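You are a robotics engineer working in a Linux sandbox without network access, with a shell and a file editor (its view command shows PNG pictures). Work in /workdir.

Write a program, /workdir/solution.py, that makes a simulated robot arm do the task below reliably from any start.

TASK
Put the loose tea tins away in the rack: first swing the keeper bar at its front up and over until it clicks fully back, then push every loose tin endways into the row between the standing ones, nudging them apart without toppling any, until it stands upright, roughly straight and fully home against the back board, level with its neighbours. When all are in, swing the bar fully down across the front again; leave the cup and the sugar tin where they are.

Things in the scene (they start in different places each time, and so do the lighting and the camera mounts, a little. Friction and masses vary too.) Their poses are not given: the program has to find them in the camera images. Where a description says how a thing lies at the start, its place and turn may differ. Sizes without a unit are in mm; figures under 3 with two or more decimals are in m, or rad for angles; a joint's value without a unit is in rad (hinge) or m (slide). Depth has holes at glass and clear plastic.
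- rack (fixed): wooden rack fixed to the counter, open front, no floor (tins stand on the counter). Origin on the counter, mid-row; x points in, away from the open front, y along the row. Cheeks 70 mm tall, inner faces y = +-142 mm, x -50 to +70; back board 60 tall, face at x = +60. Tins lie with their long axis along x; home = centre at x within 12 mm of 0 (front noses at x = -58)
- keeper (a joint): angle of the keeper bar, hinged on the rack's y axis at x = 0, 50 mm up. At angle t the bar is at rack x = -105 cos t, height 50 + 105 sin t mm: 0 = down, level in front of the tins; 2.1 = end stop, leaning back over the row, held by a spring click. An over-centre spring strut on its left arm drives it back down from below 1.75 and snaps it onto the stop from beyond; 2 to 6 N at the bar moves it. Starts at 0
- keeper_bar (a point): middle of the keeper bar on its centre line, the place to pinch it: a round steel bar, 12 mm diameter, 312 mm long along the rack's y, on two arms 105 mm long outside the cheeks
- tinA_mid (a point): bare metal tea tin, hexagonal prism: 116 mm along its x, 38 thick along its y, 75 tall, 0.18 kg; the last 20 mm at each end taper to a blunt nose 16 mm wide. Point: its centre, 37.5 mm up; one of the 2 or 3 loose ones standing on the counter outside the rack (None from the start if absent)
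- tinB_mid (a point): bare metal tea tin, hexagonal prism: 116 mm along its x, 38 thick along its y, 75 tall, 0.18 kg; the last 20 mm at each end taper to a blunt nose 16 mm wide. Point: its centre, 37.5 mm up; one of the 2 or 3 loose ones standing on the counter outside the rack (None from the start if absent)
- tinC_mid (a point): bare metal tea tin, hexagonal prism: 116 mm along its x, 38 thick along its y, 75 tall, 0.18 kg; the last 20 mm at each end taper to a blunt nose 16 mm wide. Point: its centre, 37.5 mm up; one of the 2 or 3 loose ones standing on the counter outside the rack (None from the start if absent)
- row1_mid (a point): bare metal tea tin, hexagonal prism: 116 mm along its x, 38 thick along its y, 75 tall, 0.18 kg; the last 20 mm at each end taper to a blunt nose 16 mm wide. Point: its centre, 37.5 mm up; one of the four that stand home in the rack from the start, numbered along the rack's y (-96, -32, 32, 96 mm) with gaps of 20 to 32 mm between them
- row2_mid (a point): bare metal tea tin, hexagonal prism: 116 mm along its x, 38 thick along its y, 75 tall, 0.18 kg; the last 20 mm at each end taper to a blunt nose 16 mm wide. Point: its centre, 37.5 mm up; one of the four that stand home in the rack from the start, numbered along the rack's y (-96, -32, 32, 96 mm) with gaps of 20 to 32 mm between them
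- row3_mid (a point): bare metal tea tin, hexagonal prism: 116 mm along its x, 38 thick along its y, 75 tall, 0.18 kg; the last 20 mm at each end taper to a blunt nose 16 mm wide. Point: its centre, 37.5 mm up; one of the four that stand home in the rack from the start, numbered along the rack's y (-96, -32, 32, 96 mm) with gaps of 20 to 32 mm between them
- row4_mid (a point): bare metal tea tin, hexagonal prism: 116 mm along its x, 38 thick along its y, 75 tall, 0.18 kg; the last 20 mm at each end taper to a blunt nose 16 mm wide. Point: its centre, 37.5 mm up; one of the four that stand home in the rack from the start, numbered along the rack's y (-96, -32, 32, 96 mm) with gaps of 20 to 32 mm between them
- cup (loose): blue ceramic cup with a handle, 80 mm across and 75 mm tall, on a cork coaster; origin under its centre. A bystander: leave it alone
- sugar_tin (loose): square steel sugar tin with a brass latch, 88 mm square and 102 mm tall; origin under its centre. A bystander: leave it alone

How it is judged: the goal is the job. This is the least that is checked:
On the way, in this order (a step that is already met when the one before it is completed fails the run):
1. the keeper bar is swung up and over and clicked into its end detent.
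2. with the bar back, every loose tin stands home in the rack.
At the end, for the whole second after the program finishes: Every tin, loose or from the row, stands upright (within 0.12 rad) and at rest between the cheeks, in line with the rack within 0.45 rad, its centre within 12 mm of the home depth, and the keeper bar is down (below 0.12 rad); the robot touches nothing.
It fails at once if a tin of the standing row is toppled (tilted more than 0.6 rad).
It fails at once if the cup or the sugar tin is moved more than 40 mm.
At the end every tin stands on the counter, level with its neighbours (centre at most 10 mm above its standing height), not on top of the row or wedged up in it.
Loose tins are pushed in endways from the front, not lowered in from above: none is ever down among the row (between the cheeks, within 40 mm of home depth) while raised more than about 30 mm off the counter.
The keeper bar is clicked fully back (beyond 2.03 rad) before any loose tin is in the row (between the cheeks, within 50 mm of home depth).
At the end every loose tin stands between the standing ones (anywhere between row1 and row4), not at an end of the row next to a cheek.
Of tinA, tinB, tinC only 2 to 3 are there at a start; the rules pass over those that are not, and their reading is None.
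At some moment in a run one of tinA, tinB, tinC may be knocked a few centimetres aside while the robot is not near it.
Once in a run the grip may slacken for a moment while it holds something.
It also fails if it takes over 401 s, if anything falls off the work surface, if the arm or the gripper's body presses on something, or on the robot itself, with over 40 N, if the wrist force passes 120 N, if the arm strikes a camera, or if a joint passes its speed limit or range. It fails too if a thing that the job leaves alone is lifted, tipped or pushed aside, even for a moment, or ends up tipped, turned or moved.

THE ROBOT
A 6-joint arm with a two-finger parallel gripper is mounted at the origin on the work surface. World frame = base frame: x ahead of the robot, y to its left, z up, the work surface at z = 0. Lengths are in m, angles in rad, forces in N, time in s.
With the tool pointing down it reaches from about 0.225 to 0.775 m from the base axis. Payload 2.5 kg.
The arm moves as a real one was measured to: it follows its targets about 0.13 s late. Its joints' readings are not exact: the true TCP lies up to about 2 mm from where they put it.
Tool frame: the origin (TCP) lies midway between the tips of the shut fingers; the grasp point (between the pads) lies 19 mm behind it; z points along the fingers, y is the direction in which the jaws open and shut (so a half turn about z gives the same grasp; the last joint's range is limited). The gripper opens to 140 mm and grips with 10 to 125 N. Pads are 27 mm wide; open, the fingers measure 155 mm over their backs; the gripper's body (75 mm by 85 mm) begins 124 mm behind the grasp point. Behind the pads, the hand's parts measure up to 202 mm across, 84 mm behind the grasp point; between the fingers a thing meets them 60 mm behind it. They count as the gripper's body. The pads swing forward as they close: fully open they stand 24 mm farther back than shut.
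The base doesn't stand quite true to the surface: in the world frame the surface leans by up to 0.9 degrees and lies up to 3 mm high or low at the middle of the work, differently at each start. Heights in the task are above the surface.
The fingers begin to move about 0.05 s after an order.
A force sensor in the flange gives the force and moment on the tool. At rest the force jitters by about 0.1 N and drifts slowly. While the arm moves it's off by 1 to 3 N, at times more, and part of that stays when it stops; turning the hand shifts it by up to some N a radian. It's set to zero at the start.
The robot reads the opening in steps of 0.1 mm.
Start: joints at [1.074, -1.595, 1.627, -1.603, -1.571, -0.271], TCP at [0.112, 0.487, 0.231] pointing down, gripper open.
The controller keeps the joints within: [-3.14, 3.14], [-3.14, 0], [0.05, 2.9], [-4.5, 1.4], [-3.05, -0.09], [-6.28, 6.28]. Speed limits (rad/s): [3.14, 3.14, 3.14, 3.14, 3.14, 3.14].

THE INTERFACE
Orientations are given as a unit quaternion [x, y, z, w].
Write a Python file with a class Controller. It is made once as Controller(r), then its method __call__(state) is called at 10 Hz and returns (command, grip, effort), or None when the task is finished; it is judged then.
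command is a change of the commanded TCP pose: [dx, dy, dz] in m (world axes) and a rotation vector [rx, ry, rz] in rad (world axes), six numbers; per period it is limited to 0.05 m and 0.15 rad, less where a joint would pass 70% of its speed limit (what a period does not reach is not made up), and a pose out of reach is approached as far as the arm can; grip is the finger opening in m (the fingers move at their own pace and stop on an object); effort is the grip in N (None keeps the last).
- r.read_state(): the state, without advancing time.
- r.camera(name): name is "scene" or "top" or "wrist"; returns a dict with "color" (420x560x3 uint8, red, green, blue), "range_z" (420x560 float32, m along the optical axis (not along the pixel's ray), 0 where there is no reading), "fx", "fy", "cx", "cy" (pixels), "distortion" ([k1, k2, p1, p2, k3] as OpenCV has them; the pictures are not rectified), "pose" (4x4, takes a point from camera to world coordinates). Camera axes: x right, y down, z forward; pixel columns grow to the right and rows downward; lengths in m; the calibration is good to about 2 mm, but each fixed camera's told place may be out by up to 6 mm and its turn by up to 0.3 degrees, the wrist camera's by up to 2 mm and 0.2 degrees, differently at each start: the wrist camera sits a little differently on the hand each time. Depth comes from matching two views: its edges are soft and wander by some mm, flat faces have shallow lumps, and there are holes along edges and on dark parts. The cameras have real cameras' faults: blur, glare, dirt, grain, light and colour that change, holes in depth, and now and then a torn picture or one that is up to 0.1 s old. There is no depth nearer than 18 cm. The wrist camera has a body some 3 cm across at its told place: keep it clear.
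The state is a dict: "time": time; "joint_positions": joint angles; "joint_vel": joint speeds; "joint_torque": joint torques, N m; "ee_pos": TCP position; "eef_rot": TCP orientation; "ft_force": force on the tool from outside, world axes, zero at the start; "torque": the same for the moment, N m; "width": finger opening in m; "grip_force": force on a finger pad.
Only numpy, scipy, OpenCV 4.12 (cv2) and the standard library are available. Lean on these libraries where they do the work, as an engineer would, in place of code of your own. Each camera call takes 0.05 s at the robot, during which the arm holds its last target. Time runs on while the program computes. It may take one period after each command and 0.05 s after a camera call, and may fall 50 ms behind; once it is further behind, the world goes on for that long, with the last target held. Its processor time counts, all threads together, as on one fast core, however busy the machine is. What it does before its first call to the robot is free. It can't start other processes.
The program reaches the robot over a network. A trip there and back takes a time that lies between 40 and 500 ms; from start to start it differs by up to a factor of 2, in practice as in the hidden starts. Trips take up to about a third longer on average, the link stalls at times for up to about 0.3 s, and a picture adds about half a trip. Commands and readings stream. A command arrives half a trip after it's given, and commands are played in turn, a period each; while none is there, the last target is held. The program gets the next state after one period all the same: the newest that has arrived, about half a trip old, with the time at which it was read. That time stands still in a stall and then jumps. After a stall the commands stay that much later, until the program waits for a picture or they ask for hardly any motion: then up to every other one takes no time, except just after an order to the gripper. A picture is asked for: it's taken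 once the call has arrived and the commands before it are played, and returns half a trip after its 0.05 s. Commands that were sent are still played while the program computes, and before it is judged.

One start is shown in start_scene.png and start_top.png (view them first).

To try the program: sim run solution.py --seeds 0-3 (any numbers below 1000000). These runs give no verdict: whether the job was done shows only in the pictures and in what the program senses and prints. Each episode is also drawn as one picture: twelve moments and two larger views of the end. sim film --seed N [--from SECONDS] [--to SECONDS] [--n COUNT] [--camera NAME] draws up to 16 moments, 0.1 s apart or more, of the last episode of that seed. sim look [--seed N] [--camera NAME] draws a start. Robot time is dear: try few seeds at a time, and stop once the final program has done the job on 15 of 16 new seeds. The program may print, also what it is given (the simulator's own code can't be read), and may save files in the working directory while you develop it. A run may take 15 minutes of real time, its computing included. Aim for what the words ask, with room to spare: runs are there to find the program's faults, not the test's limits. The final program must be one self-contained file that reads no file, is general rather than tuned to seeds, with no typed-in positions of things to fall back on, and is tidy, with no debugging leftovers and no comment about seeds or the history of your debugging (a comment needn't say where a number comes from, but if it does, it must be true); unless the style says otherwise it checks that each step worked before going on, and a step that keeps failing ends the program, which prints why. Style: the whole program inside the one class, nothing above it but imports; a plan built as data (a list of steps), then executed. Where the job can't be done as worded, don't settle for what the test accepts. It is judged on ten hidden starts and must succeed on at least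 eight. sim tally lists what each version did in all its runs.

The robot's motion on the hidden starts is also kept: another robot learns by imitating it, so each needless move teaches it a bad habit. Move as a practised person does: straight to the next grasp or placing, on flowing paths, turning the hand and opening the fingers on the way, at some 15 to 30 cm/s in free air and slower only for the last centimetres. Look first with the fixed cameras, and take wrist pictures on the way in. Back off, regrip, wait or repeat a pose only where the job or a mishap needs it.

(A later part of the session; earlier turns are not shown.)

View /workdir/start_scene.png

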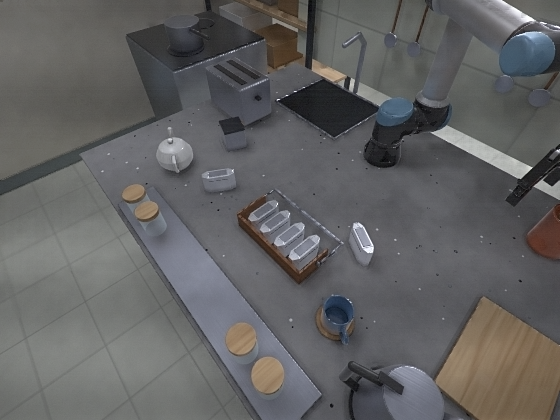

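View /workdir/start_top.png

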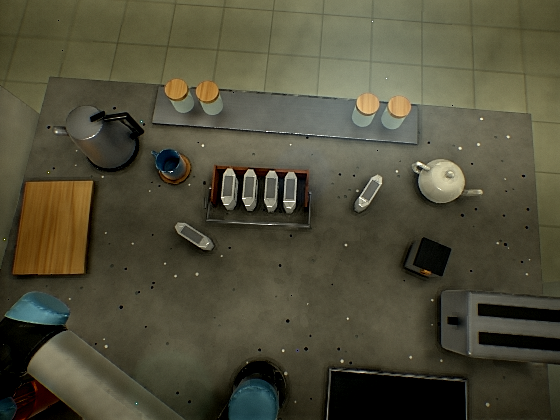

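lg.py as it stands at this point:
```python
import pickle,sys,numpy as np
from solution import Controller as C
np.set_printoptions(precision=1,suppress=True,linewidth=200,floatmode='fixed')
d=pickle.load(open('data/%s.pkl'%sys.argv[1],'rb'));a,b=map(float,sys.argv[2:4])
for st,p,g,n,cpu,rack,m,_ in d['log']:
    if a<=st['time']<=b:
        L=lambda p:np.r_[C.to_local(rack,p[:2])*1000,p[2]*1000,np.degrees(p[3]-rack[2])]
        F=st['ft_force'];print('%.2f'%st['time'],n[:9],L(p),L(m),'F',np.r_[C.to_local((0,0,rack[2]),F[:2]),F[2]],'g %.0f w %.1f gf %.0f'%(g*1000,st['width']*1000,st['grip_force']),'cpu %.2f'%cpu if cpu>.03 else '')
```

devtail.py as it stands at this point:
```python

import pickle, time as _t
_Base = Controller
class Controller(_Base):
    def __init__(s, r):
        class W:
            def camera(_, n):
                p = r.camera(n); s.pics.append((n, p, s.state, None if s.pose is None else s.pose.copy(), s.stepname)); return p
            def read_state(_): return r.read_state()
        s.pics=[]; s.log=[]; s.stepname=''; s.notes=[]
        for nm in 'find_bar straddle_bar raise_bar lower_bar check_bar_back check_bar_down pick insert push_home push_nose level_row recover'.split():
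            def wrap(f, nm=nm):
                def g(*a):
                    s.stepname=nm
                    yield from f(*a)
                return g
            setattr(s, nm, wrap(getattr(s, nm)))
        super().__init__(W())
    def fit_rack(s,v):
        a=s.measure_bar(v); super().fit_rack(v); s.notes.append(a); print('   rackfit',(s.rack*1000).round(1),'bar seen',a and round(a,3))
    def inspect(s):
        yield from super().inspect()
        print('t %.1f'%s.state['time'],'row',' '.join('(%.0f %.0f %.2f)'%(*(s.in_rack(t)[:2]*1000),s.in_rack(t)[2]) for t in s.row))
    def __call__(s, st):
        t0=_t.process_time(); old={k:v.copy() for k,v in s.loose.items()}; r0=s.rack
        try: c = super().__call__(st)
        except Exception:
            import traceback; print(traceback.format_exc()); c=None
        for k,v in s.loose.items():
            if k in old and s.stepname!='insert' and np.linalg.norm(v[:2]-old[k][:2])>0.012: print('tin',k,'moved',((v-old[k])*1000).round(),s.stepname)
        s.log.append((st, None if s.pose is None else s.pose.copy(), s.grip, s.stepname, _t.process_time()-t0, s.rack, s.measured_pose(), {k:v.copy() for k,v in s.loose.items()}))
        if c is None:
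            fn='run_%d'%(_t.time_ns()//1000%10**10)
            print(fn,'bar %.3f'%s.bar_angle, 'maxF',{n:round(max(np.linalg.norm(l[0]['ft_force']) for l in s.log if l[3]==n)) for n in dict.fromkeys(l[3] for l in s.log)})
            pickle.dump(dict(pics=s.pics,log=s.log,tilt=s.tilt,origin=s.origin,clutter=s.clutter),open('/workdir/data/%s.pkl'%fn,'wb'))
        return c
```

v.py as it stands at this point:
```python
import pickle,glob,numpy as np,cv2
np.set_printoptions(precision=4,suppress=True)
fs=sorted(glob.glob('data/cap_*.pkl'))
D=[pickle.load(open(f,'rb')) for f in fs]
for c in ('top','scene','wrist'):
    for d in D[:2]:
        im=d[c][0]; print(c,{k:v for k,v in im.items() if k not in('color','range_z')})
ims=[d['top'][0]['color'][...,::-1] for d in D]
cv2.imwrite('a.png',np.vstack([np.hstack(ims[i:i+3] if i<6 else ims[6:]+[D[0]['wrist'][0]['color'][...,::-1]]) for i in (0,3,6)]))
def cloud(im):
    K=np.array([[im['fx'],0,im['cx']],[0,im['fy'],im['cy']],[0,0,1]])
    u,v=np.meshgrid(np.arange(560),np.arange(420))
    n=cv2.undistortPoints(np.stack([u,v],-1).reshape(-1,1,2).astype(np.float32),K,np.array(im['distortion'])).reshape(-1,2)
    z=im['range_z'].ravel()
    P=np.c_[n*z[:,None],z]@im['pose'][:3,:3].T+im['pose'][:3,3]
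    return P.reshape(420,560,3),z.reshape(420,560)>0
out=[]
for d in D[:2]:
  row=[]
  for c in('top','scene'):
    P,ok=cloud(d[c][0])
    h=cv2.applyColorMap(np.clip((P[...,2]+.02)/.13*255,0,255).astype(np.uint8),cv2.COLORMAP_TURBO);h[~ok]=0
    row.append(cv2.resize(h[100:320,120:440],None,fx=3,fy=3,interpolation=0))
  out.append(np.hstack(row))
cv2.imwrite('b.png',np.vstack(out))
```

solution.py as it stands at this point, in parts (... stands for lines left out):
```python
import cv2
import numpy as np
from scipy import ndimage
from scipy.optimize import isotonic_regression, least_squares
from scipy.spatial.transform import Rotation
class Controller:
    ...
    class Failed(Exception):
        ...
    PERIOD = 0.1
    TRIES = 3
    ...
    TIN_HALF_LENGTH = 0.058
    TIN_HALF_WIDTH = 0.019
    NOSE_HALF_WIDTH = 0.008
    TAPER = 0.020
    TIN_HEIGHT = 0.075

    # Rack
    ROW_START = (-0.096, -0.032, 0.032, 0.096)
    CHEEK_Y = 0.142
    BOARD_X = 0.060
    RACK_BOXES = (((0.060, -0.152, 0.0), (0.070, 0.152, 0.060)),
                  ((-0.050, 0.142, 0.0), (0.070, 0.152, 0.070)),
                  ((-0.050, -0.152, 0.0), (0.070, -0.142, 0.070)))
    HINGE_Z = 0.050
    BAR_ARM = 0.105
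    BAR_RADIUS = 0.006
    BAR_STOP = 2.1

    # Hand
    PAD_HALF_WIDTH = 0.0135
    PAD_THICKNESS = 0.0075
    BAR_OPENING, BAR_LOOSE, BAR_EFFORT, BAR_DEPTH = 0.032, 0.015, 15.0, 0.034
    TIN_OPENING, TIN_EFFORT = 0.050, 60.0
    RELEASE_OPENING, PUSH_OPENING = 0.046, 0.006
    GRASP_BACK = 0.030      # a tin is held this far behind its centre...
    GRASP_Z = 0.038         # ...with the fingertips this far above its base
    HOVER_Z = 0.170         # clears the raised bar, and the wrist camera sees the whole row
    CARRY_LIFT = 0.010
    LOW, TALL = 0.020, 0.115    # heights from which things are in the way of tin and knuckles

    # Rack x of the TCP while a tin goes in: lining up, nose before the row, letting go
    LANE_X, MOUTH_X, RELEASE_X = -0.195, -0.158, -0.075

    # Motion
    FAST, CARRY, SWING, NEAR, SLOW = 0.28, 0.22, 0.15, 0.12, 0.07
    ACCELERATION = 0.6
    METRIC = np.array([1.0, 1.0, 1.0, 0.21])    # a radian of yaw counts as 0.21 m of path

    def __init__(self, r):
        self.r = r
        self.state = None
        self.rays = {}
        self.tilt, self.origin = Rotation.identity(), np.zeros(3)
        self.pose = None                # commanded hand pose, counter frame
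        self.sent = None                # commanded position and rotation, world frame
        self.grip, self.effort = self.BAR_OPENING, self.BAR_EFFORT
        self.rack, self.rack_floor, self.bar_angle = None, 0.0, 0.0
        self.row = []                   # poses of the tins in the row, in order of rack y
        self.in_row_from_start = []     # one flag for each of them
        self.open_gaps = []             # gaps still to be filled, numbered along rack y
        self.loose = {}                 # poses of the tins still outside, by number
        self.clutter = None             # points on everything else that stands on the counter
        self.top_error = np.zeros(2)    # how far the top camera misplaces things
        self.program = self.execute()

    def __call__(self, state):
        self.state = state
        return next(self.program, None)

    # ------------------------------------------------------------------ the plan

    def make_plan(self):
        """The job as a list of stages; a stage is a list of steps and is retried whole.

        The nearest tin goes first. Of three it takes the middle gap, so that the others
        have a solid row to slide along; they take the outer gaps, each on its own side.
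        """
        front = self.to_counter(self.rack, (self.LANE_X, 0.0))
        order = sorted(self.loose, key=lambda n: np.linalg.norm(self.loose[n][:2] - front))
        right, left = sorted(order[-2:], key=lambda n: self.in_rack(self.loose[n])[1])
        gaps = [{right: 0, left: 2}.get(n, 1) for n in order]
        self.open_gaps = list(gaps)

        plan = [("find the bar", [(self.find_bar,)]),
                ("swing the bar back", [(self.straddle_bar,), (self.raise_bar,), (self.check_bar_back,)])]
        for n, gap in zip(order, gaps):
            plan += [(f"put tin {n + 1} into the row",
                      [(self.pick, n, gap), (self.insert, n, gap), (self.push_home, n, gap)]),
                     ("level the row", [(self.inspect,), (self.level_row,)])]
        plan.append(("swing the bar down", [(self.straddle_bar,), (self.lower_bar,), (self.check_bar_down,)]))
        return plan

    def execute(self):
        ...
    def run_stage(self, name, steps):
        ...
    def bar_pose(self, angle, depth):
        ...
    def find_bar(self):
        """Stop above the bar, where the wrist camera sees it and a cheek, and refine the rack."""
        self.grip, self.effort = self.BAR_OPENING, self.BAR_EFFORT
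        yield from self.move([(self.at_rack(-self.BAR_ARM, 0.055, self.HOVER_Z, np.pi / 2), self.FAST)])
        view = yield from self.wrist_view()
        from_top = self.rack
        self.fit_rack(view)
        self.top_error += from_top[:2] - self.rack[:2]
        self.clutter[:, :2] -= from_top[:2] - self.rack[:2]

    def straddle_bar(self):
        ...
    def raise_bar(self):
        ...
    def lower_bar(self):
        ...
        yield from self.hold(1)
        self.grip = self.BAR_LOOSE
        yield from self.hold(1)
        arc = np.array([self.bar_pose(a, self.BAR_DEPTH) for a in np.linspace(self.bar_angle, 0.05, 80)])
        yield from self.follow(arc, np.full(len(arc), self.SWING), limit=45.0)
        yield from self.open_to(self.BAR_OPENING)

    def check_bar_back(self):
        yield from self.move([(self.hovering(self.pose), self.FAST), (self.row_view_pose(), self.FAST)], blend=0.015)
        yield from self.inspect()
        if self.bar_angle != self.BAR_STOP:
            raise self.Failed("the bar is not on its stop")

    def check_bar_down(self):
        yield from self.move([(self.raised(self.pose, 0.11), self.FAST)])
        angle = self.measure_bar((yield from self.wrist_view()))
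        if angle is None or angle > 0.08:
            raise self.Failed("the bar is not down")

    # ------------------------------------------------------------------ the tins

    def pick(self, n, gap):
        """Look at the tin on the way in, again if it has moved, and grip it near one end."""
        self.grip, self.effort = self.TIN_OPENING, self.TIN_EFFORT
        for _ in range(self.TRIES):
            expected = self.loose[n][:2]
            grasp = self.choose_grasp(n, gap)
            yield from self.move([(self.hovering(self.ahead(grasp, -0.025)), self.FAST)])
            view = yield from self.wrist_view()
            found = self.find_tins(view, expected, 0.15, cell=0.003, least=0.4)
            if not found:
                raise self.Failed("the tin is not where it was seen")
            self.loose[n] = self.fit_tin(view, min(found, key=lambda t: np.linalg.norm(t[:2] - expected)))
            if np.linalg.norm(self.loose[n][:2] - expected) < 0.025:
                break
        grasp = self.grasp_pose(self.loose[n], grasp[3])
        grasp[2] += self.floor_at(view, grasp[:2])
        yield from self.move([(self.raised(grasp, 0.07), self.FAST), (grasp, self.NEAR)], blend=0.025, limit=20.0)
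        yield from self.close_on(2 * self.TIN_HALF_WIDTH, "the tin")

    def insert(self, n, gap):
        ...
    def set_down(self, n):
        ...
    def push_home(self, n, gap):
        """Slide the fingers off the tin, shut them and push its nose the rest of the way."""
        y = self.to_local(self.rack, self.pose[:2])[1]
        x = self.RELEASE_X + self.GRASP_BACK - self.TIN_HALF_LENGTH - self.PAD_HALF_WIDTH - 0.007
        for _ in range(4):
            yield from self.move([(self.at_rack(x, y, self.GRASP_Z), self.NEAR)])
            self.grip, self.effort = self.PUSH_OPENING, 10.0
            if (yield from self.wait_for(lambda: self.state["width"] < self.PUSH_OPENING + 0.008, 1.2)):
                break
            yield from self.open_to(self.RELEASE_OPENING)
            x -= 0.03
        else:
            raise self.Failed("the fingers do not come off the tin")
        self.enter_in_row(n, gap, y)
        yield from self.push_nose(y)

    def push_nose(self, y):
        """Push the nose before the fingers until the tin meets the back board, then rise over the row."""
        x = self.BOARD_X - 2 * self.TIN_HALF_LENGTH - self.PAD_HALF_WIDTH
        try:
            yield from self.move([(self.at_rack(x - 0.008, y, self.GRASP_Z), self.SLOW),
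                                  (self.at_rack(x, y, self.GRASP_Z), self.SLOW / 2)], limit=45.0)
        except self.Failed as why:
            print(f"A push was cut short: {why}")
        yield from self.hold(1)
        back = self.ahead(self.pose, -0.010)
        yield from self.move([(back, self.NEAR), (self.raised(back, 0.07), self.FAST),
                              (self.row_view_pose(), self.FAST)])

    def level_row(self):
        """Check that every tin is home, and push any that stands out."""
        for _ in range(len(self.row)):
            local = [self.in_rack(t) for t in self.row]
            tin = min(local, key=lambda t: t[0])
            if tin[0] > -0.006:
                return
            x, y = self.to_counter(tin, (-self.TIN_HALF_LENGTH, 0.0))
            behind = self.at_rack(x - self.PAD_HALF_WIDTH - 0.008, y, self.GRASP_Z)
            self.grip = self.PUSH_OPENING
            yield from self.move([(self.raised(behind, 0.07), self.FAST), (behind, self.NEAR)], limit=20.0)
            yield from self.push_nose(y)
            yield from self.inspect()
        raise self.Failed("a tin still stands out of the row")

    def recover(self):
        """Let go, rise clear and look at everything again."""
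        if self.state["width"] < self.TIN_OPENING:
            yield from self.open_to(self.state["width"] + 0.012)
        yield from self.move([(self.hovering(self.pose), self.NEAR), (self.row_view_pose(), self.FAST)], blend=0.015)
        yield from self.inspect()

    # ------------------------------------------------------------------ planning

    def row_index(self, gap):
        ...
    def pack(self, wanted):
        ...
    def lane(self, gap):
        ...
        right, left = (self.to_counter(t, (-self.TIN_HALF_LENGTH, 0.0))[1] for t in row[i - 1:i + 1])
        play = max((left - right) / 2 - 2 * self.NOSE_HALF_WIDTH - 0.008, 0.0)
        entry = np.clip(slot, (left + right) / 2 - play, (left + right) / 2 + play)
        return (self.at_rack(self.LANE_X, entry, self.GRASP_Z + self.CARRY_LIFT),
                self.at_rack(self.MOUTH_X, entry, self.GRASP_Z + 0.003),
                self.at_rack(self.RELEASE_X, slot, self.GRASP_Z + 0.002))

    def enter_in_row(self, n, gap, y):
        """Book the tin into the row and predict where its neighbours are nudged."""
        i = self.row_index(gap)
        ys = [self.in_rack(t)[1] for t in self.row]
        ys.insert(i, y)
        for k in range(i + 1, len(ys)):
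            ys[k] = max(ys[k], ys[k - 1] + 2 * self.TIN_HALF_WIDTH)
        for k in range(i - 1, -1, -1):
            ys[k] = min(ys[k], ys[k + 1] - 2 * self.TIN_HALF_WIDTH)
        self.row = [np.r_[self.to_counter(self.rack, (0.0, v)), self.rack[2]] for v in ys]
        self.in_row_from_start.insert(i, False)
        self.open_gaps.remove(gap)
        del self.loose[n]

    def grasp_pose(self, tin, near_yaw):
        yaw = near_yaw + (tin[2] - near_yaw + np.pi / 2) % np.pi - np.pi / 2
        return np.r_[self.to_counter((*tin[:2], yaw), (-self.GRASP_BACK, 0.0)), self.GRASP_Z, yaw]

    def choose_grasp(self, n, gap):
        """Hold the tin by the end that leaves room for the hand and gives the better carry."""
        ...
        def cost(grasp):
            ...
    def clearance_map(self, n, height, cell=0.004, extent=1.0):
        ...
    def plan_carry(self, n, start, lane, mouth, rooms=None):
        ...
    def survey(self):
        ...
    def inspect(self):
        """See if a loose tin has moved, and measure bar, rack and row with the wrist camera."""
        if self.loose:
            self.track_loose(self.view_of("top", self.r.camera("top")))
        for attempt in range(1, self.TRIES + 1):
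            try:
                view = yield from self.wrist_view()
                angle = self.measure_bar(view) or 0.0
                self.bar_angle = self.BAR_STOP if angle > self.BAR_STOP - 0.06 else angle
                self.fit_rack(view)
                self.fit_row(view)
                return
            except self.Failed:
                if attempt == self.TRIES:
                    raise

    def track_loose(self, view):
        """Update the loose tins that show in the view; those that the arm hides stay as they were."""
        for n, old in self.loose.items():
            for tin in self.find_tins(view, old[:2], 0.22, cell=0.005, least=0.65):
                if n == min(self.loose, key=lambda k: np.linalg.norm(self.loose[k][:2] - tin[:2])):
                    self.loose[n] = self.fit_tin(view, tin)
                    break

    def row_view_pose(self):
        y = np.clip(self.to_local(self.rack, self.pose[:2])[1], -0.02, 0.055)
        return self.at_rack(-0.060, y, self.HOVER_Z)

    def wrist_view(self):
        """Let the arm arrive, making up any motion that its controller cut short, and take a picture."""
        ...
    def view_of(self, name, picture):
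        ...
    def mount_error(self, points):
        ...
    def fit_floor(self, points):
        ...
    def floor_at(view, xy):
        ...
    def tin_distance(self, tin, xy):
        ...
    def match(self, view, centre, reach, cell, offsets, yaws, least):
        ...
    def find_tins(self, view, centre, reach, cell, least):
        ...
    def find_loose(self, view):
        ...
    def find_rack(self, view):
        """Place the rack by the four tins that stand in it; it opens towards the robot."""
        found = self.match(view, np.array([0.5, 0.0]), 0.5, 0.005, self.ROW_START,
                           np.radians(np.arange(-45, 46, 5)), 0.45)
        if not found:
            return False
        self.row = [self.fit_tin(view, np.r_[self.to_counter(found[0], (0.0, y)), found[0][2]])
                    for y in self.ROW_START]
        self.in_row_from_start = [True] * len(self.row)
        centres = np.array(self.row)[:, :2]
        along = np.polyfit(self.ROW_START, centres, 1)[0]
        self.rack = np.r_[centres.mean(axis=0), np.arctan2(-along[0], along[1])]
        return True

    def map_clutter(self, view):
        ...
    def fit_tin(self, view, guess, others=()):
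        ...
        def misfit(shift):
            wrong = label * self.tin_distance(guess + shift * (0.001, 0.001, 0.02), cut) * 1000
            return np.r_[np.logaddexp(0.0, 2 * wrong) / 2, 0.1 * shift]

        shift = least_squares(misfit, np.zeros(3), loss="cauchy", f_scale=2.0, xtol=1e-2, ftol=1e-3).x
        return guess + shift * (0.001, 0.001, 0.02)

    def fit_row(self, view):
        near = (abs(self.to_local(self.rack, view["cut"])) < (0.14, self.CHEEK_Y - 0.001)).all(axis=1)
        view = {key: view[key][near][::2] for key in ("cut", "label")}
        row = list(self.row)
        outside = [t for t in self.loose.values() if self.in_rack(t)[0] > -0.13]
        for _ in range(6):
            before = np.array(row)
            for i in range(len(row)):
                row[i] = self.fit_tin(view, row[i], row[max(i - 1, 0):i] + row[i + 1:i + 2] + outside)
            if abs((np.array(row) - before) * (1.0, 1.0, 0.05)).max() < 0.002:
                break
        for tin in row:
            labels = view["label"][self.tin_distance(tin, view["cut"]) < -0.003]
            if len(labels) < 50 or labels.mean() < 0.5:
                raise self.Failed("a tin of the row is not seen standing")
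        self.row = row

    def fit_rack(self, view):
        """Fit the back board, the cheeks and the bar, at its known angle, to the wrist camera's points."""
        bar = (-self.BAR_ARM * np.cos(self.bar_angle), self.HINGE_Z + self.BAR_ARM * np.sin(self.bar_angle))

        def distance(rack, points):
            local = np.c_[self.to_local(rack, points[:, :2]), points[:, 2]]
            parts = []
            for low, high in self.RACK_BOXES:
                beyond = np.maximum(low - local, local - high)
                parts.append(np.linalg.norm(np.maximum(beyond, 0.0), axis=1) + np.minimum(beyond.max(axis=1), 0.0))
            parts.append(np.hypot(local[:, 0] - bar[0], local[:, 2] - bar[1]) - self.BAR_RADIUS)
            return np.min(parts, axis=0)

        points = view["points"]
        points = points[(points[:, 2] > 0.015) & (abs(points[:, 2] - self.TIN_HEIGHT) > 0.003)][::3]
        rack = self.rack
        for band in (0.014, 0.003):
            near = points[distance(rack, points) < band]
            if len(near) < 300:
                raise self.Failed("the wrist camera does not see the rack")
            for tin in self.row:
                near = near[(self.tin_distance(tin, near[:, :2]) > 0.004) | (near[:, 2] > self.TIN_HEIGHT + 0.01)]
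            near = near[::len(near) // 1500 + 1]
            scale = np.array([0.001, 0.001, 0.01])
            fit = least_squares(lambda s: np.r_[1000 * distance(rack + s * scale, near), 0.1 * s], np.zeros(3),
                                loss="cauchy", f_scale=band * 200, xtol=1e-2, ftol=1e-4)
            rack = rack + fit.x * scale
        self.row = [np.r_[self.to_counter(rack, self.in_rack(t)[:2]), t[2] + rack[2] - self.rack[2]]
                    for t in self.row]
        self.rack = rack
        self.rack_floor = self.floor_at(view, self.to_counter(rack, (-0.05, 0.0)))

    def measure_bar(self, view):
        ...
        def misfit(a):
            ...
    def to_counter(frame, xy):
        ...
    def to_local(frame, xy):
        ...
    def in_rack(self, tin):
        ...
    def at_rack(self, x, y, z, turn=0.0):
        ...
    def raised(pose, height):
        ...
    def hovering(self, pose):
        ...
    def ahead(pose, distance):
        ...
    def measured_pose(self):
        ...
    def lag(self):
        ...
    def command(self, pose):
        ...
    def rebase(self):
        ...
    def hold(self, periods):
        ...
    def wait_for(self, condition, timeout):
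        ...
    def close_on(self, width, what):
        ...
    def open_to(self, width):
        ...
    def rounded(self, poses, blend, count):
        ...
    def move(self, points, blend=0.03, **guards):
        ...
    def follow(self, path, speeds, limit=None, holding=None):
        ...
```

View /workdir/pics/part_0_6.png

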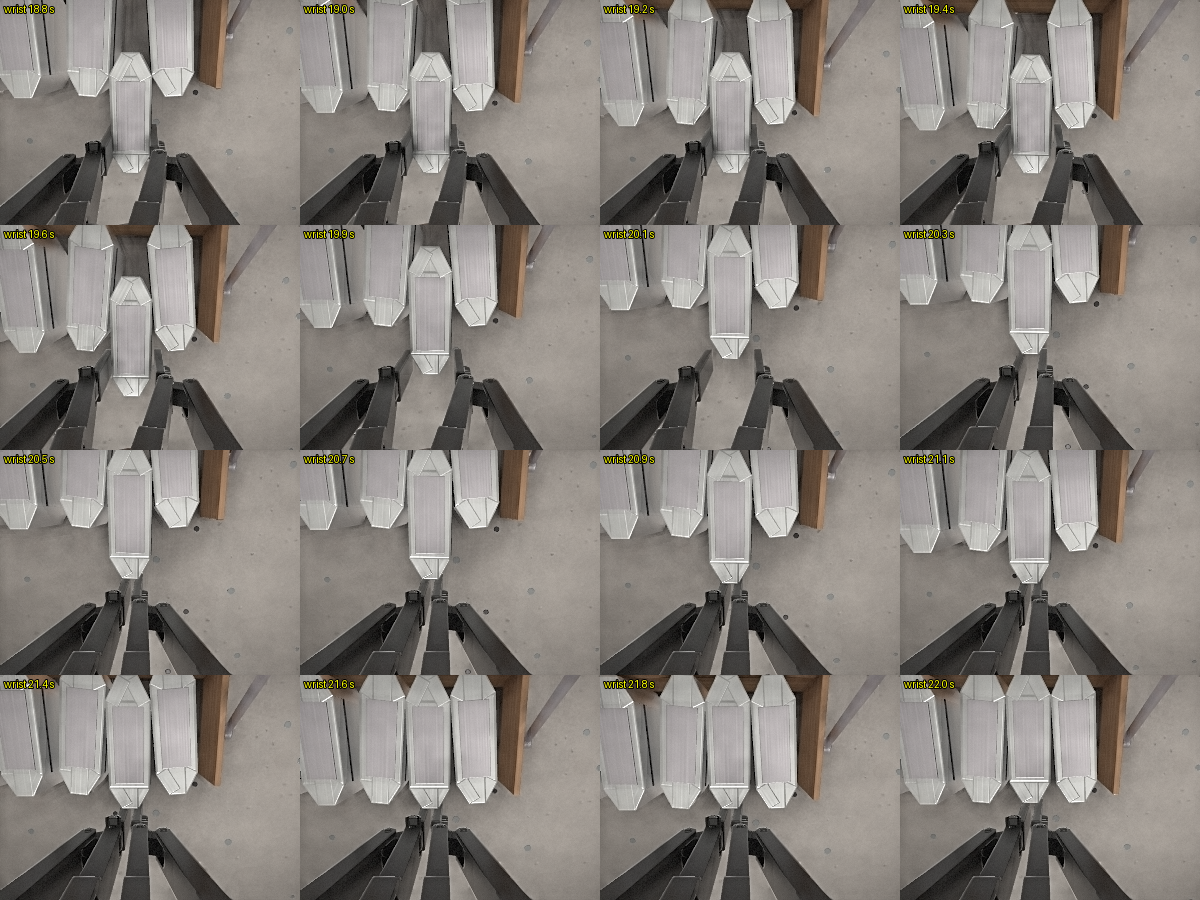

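```bash
cd /workdir; sim film --seed 6 --from 22.0 --to 23.5 --n 16 --camera wrist;  python3 lg.py run_7589693836 21.9 23.2 | cut -c1-130
```

```bash
cd /workdir; ls -t pics | head -3
```

```text
picture: /workdir/pics/part_1_6.png
21.96 push_nose [-79.4 -63.5  89.9   0.0] [-74.3 -63.7  43.9   0.0] F [ 1.5 -2.3 -1.0] g 6 w 6.0 gf 0 
22.07 push_nose [-77.1 -58.2 115.4   0.0] [-77.5 -63.7  49.5  -0.0] F [ 0.8 -2.9 -0.8] g 6 w 6.0 gf 0 
22.17 push_nose [-71.7 -46.3 137.9   0.0] [-78.9 -63.7  61.1   0.0] F [ 1.3 -3.7 -1.5] g 6 w 6.0 gf 0 
22.27 push_nose [-66.6 -34.8 154.2   0.0] [-79.1 -63.4  79.9   0.0] F [-0.3 -4.3 -0.2] g 6 w 6.0 gf 0 
22.35 push_nose [-62.9 -26.6 165.8   0.0] [-78.3 -61.6  95.7  -0.0] F [-0.6 -4.3 -0.7] g 6 w 6.0 gf 0 
22.47 push_nose [-60.7 -21.6 172.8   0.0] [-74.2 -53.2 122.7  -0.0] F [ 1.9 -2.5 -0.4] g 6 w 6.0 gf 0 
22.57 push_nose [-60.0 -20.0 175.1   0.0] [-69.4 -42.4 142.5  -0.0] F [ 1.5 -3.0  0.5] g 6 w 6.0 gf 0 
22.67 pick [-59.5 -23.1 175.1  -0.6] [-60.1 -20.1 174.6   0.1] F [ 1.1 -2.2 -0.6] g 50 w 6.0 gf 0 cpu 0.21
```

```text
part_1_6.png
part_0_6.png
film_18_7.png
```

View /workdir/pics/part_1_6.png

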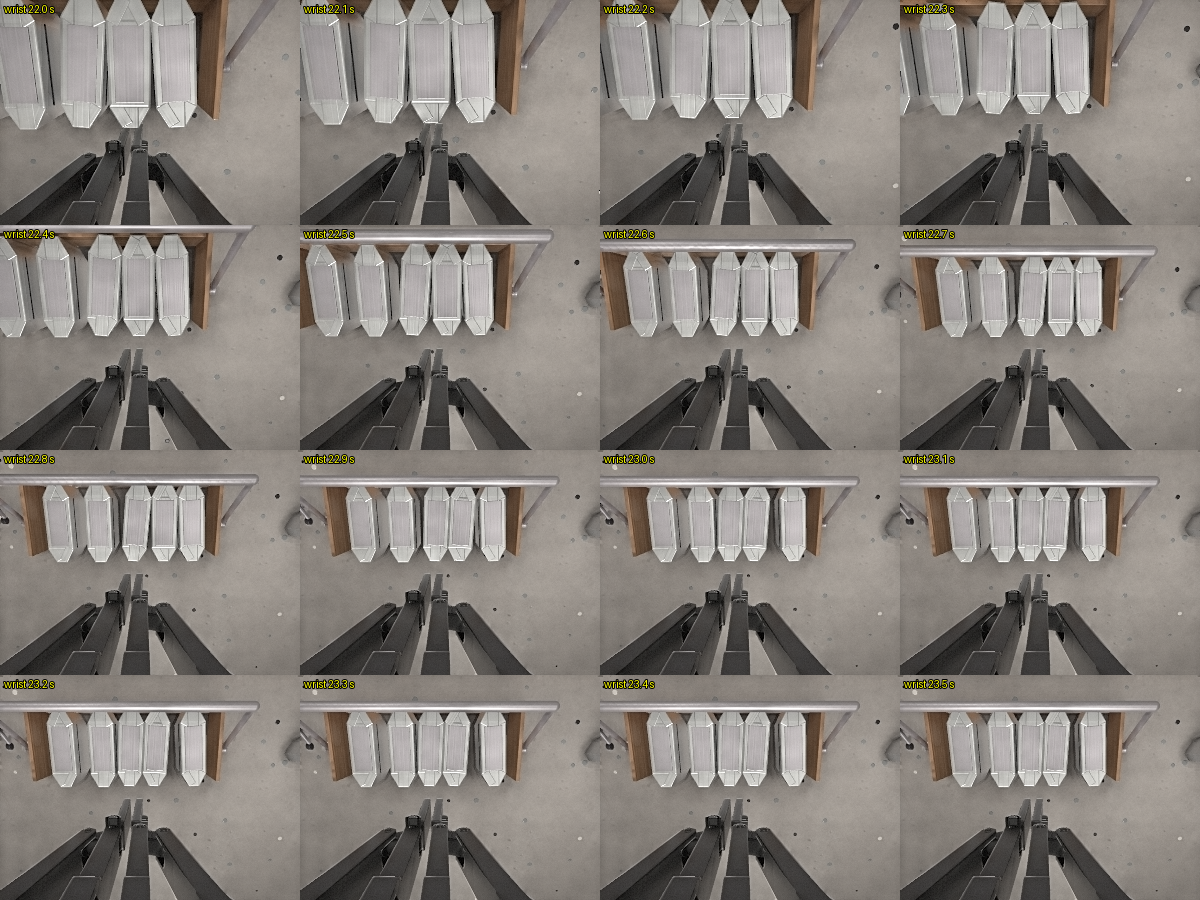

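```bash
cd /workdir; python3 - <<'E'
s=open('solution.py').read()
def rep(start,end,new):
    global s
    a=s.index(start);b=s.index(end,a);s=s[:a]+new+s[b:]
def sub(a,b):
    global s
    assert s.count(a)==1,(a,s.count(a));s=s.replace(a,b)
sub("TIN_OPENING, TIN_EFFORT = 0.050, 60.0","TIN_OPENING, TIN_EFFORT = 0.050, 35.0   # a jammed tin slips before the wrist is overloaded")
sub("-0.195, -0.158, -0.075","-0.210, -0.158, -0.075")
sub("    CARRY_LIFT = 0.010\n","    TIN_VIEW_Z = 0.155\n    CARRY_LIFT = 0.010\n")
sub("self.move([(self.hovering(self.ahead(grasp, -0.025)), self.FAST)])","self.move([(self.raised(self.ahead(grasp, -0.025), self.TIN_VIEW_Z - self.GRASP_Z), self.FAST)])")
sub('''        plan.append(("swing the bar down", [(self.straddle_bar,), (self.lower_bar,), (self.check_bar_down,)]))
''','''        plan.append(("swing the bar down",
                     [(self.level_row,), (self.straddle_bar,), (self.lower_bar,), (self.check_finished,)]))
''')
rep("    def check_bar_down(","    # ------------------------------------------------------------------ the tins",'''    def check_finished(self):
        """Rise to where the wrist camera sees both the lowered bar and the whole row."""
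        yield from self.move([(self.raised(self.pose, 0.07), self.FAST),
                              (self.at_rack(-self.BAR_ARM, 0.0, self.HOVER_Z), self.FAST)])
        view = yield from self.wrist_view()
        angle = self.measure_bar(view)
        if angle is None or angle > 0.08:
            raise self.Failed("the bar is not down")
        self.fit_row(view)
        if any(x < self.HOME_X or abs(yaw) > 0.4 for x, _, yaw in map(self.in_rack, self.row)):
            raise self.Failed("a tin is not straight and home")

''')
sub("    BOARD_X = 0.060\n","    BOARD_X = 0.060\n    HOME_X = -0.005         # a tin whose centre is further out than this gets another push\n")
sub("""        self.enter_in_row(n, gap, y)
""","""        self.in_row_from_start.insert(self.row_index(gap), False)
        self.open_gaps.remove(gap)
        del self.loose[n]
""")
rep("    def enter_in_row(","    def grasp_pose(","")
sub("x = self.BOARD_X - 2 * self.TIN_HALF_LENGTH - self.PAD_HALF_WIDTH\n","x = self.BOARD_X - 2 * self.TIN_HALF_LENGTH - self.PAD_HALF_WIDTH + 0.001\n")
rep("    def level_row(","    def recover(",'''    def level_row(self):
        """Push home any tin that stands out of the row, with the bar out of the way."""
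        for pushes in range(self.TRIES + 1):
            tin = min(map(self.in_rack, self.row), key=lambda t: t[0])
            if tin[0] > self.HOME_X:
                return
            if pushes == self.TRIES:
                raise self.Failed("a tin still stands out of the row")
            if self.bar_angle != self.BAR_STOP:
                for step in (self.straddle_bar, self.raise_bar, self.check_bar_back):
                    yield from step()
            x, y = self.to_counter(tin, (-self.TIN_HALF_LENGTH, 0.0))
            behind = self.at_rack(x - self.PAD_HALF_WIDTH - 0.010, y, self.GRASP_Z)
            self.grip = self.PUSH_OPENING
            yield from self.move([(self.raised(behind, 0.07), self.FAST), (behind, self.NEAR)], limit=20.0)
            yield from self.push_nose(y)
            yield from self.inspect()

''')
sub('''blend=0.015)
        yield from self.inspect()

    # ---''','''blend=0.015)
        yield from self.inspect()
        if self.loose:
            self.track_loose("scene", 0.3)

    # ---''')
sub('self.track_loose(self.view_of("top", self.r.camera("top")))','self.track_loose("top", 0.1)')
sub('''                self.fit_rack(view)
                self.fit_row(view)''','''                self.fit_rack(view, leeway=0.006)
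                self.fit_row(view)''')
sub("        self.fit_rack(view)\n","        self.fit_rack(view, leeway=0.025)\n")
rep("    def track_loose(","    def row_view_pose(",'''    def track_loose(self, camera, reach):
        """Update the loose tins that a fixed camera shows; those that the arm hides stay as they were."""
        view = self.view_of(camera, self.r.camera(camera))
        for n, old in self.loose.items():
            for tin in self.find_tins(view, old[:2], reach + 0.08, cell=0.005, least=0.65):
                nearest = min([*self.loose.values(), *self.row], key=lambda t: np.linalg.norm(t[:2] - tin[:2]))
                if nearest is old and np.linalg.norm(old[:2] - tin[:2]) < reach:
                    self.loose[n] = self.fit_tin(view, tin)
                    break

''')
sub('''        self.row = [self.fit_tin(view, np.r_[self.to_counter(found[0], (0.0, y)), found[0][2]])
                    for y in self.ROW_START]
        self.in_row_from_start = [True] * len(self.row)
        centres = np.array(self.row)[:, :2]
''','''        centres = np.array([self.fit_tin(view, np.r_[self.to_counter(found[0], (0.0, y)), found[0][2]])[:2]
                            for y in self.ROW_START])
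''')
sub("self.in_row_from_start = []     # one flag for each of them","self.in_row_from_start = [True] * len(self.ROW_START)   # one flag for each of them")
rep("    def fit_row(","    def fit_rack(",'''    def place_row(self, view):
        """Rough poses of the row's tins: the places, a tin's width apart or more, that cover most tin top."""
        cell, pitch = 0.002, 18
        x, y = self.to_local(self.rack, view["cut"]).T
        places = np.arange(-self.CHEEK_Y, self.CHEEK_Y, cell)
        outline = np.interp(-x, (self.TIN_HALF_LENGTH - self.TAPER, self.TIN_HALF_LENGTH),
                            (self.TIN_HALF_WIDTH, self.NOSE_HALF_WIDTH), right=0.0)
        first, last = (np.searchsorted(places, y + side * outline) for side in (-1, 1))
        cover = np.cumsum(np.bincount(first, view["label"], len(places) + 1)
                          - np.bincount(last, view["label"], len(places) + 1))[:-1]
        cover[abs(places) > self.CHEEK_Y - self.TIN_HALF_WIDTH + cell] = -np.inf
        totals = [cover]
        for _ in self.in_row_from_start[1:]:
            totals.append(cover + np.r_[np.full(pitch, -np.inf), np.maximum.accumulate(totals[-1])[:-pitch]])
        row, end = [], len(places)
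        for total in reversed(totals):
            best = int(np.argmax(total[:end]))
            row.insert(0, np.r_[self.to_counter(self.rack, (0.0, places[best])), self.rack[2]])
            end = best - pitch + 1
        return row

    def fit_row(self, view):
        near = (abs(self.to_local(self.rack, view["cut"])) < (0.14, self.CHEEK_Y - 0.001)).all(axis=1)
        view = {key: view[key][near][::2] for key in ("cut", "label")}
        outside = [t for t in self.loose.values() if self.in_rack(t)[0] > -0.13]
        for tin in outside:
            view["label"] = np.where(self.tin_distance(tin, view["cut"]) < 0.002, 0, view["label"])
        row = self.place_row(view)
        for _ in range(10):
            before = np.array(row)
            for i in range(len(row)):
                row[i] = self.fit_tin(view, row[i], row[max(i - 1, 0):i] + row[i + 1:i + 2])
            if abs((np.array(row) - before) * (1.0, 1.0, 0.05)).max() < 0.002:
                break
        for tin in row:
            labels = view["label"][self.tin_distance(tin, view["cut"]) < -0.003]
            if len(labels) < 20 or labels.mean() < 0.3:
                raise self.Failed("a tin of the row is not seen standing")
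        self.row = row

''')
sub("def fit_rack(self, view):","def fit_rack(self, view, leeway):")
rep("            for tin in self.row:\n                near =","            near = near[::",'''            x, y = self.to_local(rack, near[:, :2]).T
            among_tins = (x > -0.09) & (x < self.BOARD_X - 0.002) & (abs(y) < self.CHEEK_Y - 0.003)
            near = near[~among_tins | (near[:, 2] > self.TIN_HEIGHT + 0.01)]
''')
rep("        self.row = [np.r_[self.to_counter(rack, self.in_rack","        self.rack = rack",'''        if np.linalg.norm((rack - self.rack) * (1.0, 1.0, 0.15)) > leeway:
            raise self.Failed("the wrist picture does not agree with where the rack was seen")
''')
open('solution.py','w').write(s)
E
sed -i 's/check_bar_down/check_finished/; s/def fit_rack(s,v):/def fit_rack(s,v,leeway):/; s/super().fit_rack(v); s.notes.append(a); print(.*$/super().fit_rack(v,leeway); s.notes.append(np.r_[s.rack*1000,a or 0])/' devtail.py
python3 - <<'E'
s=open('/workdir/devtail.py').read()
a=s.index("    def inspect(s):");b=s.index("    def __call__")
s=s[:a]+'''    def fit_row(s,v):
        super().fit_row(v)
        print('t %.1f'%s.state['time'],' '.join('(%.0f %.0f %.2f)'%(*(s.in_rack(t)[:2]*1000),s.in_rack(t)[2]) for t in s.row))
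    def measure_bar(s,v):
        s.lastbar=super().measure_bar(v); return s.lastbar
'''+s[b:]
s=s.replace("'bar %.3f'%s.bar_angle,","'bar',s.lastbar and round(s.lastbar,3),'rack',s.notes[0].round(1)[:3],'spread',np.ptp(s.notes,axis=0).round(1)[:3],'up',[round(float(n[3]),2) for n in s.notes[1:]],")
open('/workdir/devtail.py','w').write(s)
E
cat > t2.py <<'E'
import pickle,glob,numpy as np,cv2,time
from solution import Controller
np.set_printoptions(precision=2,suppress=True,linewidth=170)
# score margins of the tin detector
for f in sorted(glob.glob('data/cap_*.pkl')):
    d=pickle.load(open(f,'rb'))
    class R:
        def camera(s,n): return d[n][0]
    c=Controller(R());c.state=d['st'];c.survey()
    for cam in('top','scene'):
        v=c.view_of(cam,d[cam][1]);print(cam,len(c.loose),[len(c.find_tins(v,np.array([.4,0]),.72,.005,l)) for l in(.35,.4,.45,.5,.55,.6,.65,.7,.75,.8)],end='  ')
    print()
# replay of row fits
for f in sorted(glob.glob('data/run_*.pkl'))[2:]:
    d=pickle.load(open(f,'rb'));c=Controller(None);c.tilt=d['tilt'];c.origin=d['origin'];k=4
    for n,p,st,pose,step in d['pics']:
        if n=='wrist' and step in('check_bar_back','push_nose'):
            k+=step=='push_nose';c.in_row_from_start=[1]*k;c.state=st;c.pose=pose;c.rack=d['log'][-1][5];c.bar_angle=2.1
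            t=time.process_time();v=c.view_of(n,p);c.fit_rack(v,.01);c.fit_row(v)
            print(f[-8:-4],'%.2f'%(time.process_time()-t),(c.rack*1000).round(1),' '.join('(%.0f %.0f %.2f)'%(*(c.in_rack(t)[:2]*1000),c.in_rack(t)[2]) for t in c.row), min((c.tin_distance(t,v['cut'][v['label']>0])<-.003).sum()//2 for t in c.row))
E
OMP_NUM_THREADS=1 python3 t2.py
```

```text
top 3 [7, 5, 4, 4, 3, 3, 3, 3, 3, 3]  scene 3 [6, 5, 5, 3, 3, 3, 2, 2, 2, 2]  
top 2 [6, 4, 4, 3, 3, 2, 2, 2, 2, 2]  scene 2 [6, 4, 4, 3, 2, 2, 2, 2, 2, 1]  
top 3 [7, 5, 4, 4, 3, 3, 3, 3, 3, 3]  scene 3 [7, 5, 4, 3, 3, 2, 2, 2, 2, 1]  
top 2 [5, 4, 3, 3, 2, 2, 2, 2, 2, 2]  scene 2 [6, 6, 5, 2, 2, 2, 2, 1, 1, 1]  
top 2 [7, 4, 3, 3, 2, 2, 2, 2, 2, 2]  scene 2 [5, 4, 3, 2, 2, 2, 2, 1, 1, 1]  
top 2 [6, 5, 5, 3, 2, 2, 2, 2, 2, 2]  scene 2 [5, 5, 5, 3, 2, 2, 1, 1, 1, 1]  
top 3 [8, 5, 4, 4, 3, 3, 3, 3, 3, 3]  scene 3 [6, 6, 5, 5, 3, 2, 2, 2, 1, 1]  
top 2 [8, 5, 5, 4, 2, 2, 2, 2, 2, 2]  scene 2 [6, 6, 3, 3, 2, 2, 2, 2, 2, 1]  
3064 0.12 [568.1 110.1 109. ] (1 -95 0.00) (2 -33 0.02) (2 34 -0.01) (2 95 0.00) 2853
3064 0.11 [568.  110.5 107.8] (1 -95 -0.00) (1 -34 -0.00) (3 26 0.09) (0 66 0.03) (3 106 -0.06) 2906
3064 0.13 [568.1 110.5 111.5] (3 -101 0.09) (2 -60 0.04) (3 -19 -0.06) (2 25 0.09) (1 65 0.02) (3 105 -0.06) 2840
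8665 0.12 [ 621.    87.5 -114.3] (1 -93 0.00) (2 -28 0.01) (3 30 0.01) (2 96 -0.01) 1445
8665 0.16 [ 620.9   87.4 -112.8] (2 -92 0.00) (1 -29 -0.01) (1 30 -0.01) (2 72 -0.14) (4 114 -0.24) 1030
8665 0.18 [ 620.3   87.  -113. ] (2 -92 0.00) (3 -45 0.03) (3 -3 -0.13) (3 38 -0.21) (4 77 -0.20) (4 115 -0.21) 1297
8665 0.23 [ 620.6   87.2 -115.1] (3 -122 0.02) (3 -80 -0.11) (3 -39 -0.21) (1 0 -0.20) (2 39 -0.21) (3 78 -0.20) (3 116 -0.21) 1014
9950 0.09 [598.8   7.4 -50.4] (1 -96 -0.00) (1 -27 0.01) (2 35 -0.01) (2 95 -0.01) 2535
9950 0.13 [598.4   7.9 -53. ] (1 -95 -0.01) (1 -28 -0.00) (2 25 0.10) (3 65 -0.00) (3 105 -0.07) 2845
9950 0.11 [598.5   7.4 -53.3] (4 -100 0.04) (3 -61 -0.00) (2 -22 -0.06) (2 24 0.10) (3 65 0.01) (3 105 -0.06) 2527
3836 0.12 [638.9  73.8 -28.3] (1 -94 -0.00) (2 -33 0.00) (2 35 -0.01) (0 93 -0.00) 2934
3836 0.11 [638.9  73.4 -29.1] (3 -102 0.07) (3 -45 -0.07) (3 -8 -0.04) (2 35 0.01) (1 93 0.00) 2831
3836 0.16 [639.1  73.4 -27.3] (2 -102 0.08) (3 -48 -0.00) (3 -10 0.02) (3 27 0.00) (3 66 -0.02) (3 108 -0.14) 2907
8326 0.12 [677.8 -61.7 -97.1] (2 -96 -0.01) (2 -30 0.01) (2 34 -0.01) (2 98 -0.00) 2878
8326 0.11 [678.  -61.5 -97. ] (3 -100 0.09) (4 -61 0.03) (3 -20 -0.04) (2 33 -0.01) (3 98 -0.00) 2867
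8326 0.16 [678.3 -61.7 -97.5] (3 -100 0.07) (3 -61 0.03) (3 -20 -0.04) (3 22 0.07) (3 64 -0.05) (3 102 -0.06) 2888
9486 0.12 [651.3  10.6 -63.2] (1 -93 -0.01) (2 -31 0.00) (1 32 -0.00) (2 97 0.00) 2853
9486 0.15 [651.3  10.4 -63. ] (0 -93 -0.01) (3 -36 0.05) (3 2 -0.01) (2 43 -0.07) (2 97 -0.00) 2877
9486 0.16 [651.7  10.7 -62.9] (1 -92 0.00) (2 -42 0.02) (3 -3 0.04) (2 34 0.03) (3 75 -0.08) (2 117 -0.17) 2828
9486 0.20 [651.5  10.1 -63.4] (2 -117 0.17) (4 -73 -0.01) (2 -33 -0.07) (3 5 -0.08) (2 43 -0.07) (2 81 -0.08) (2 120 -0.09) 2886
```

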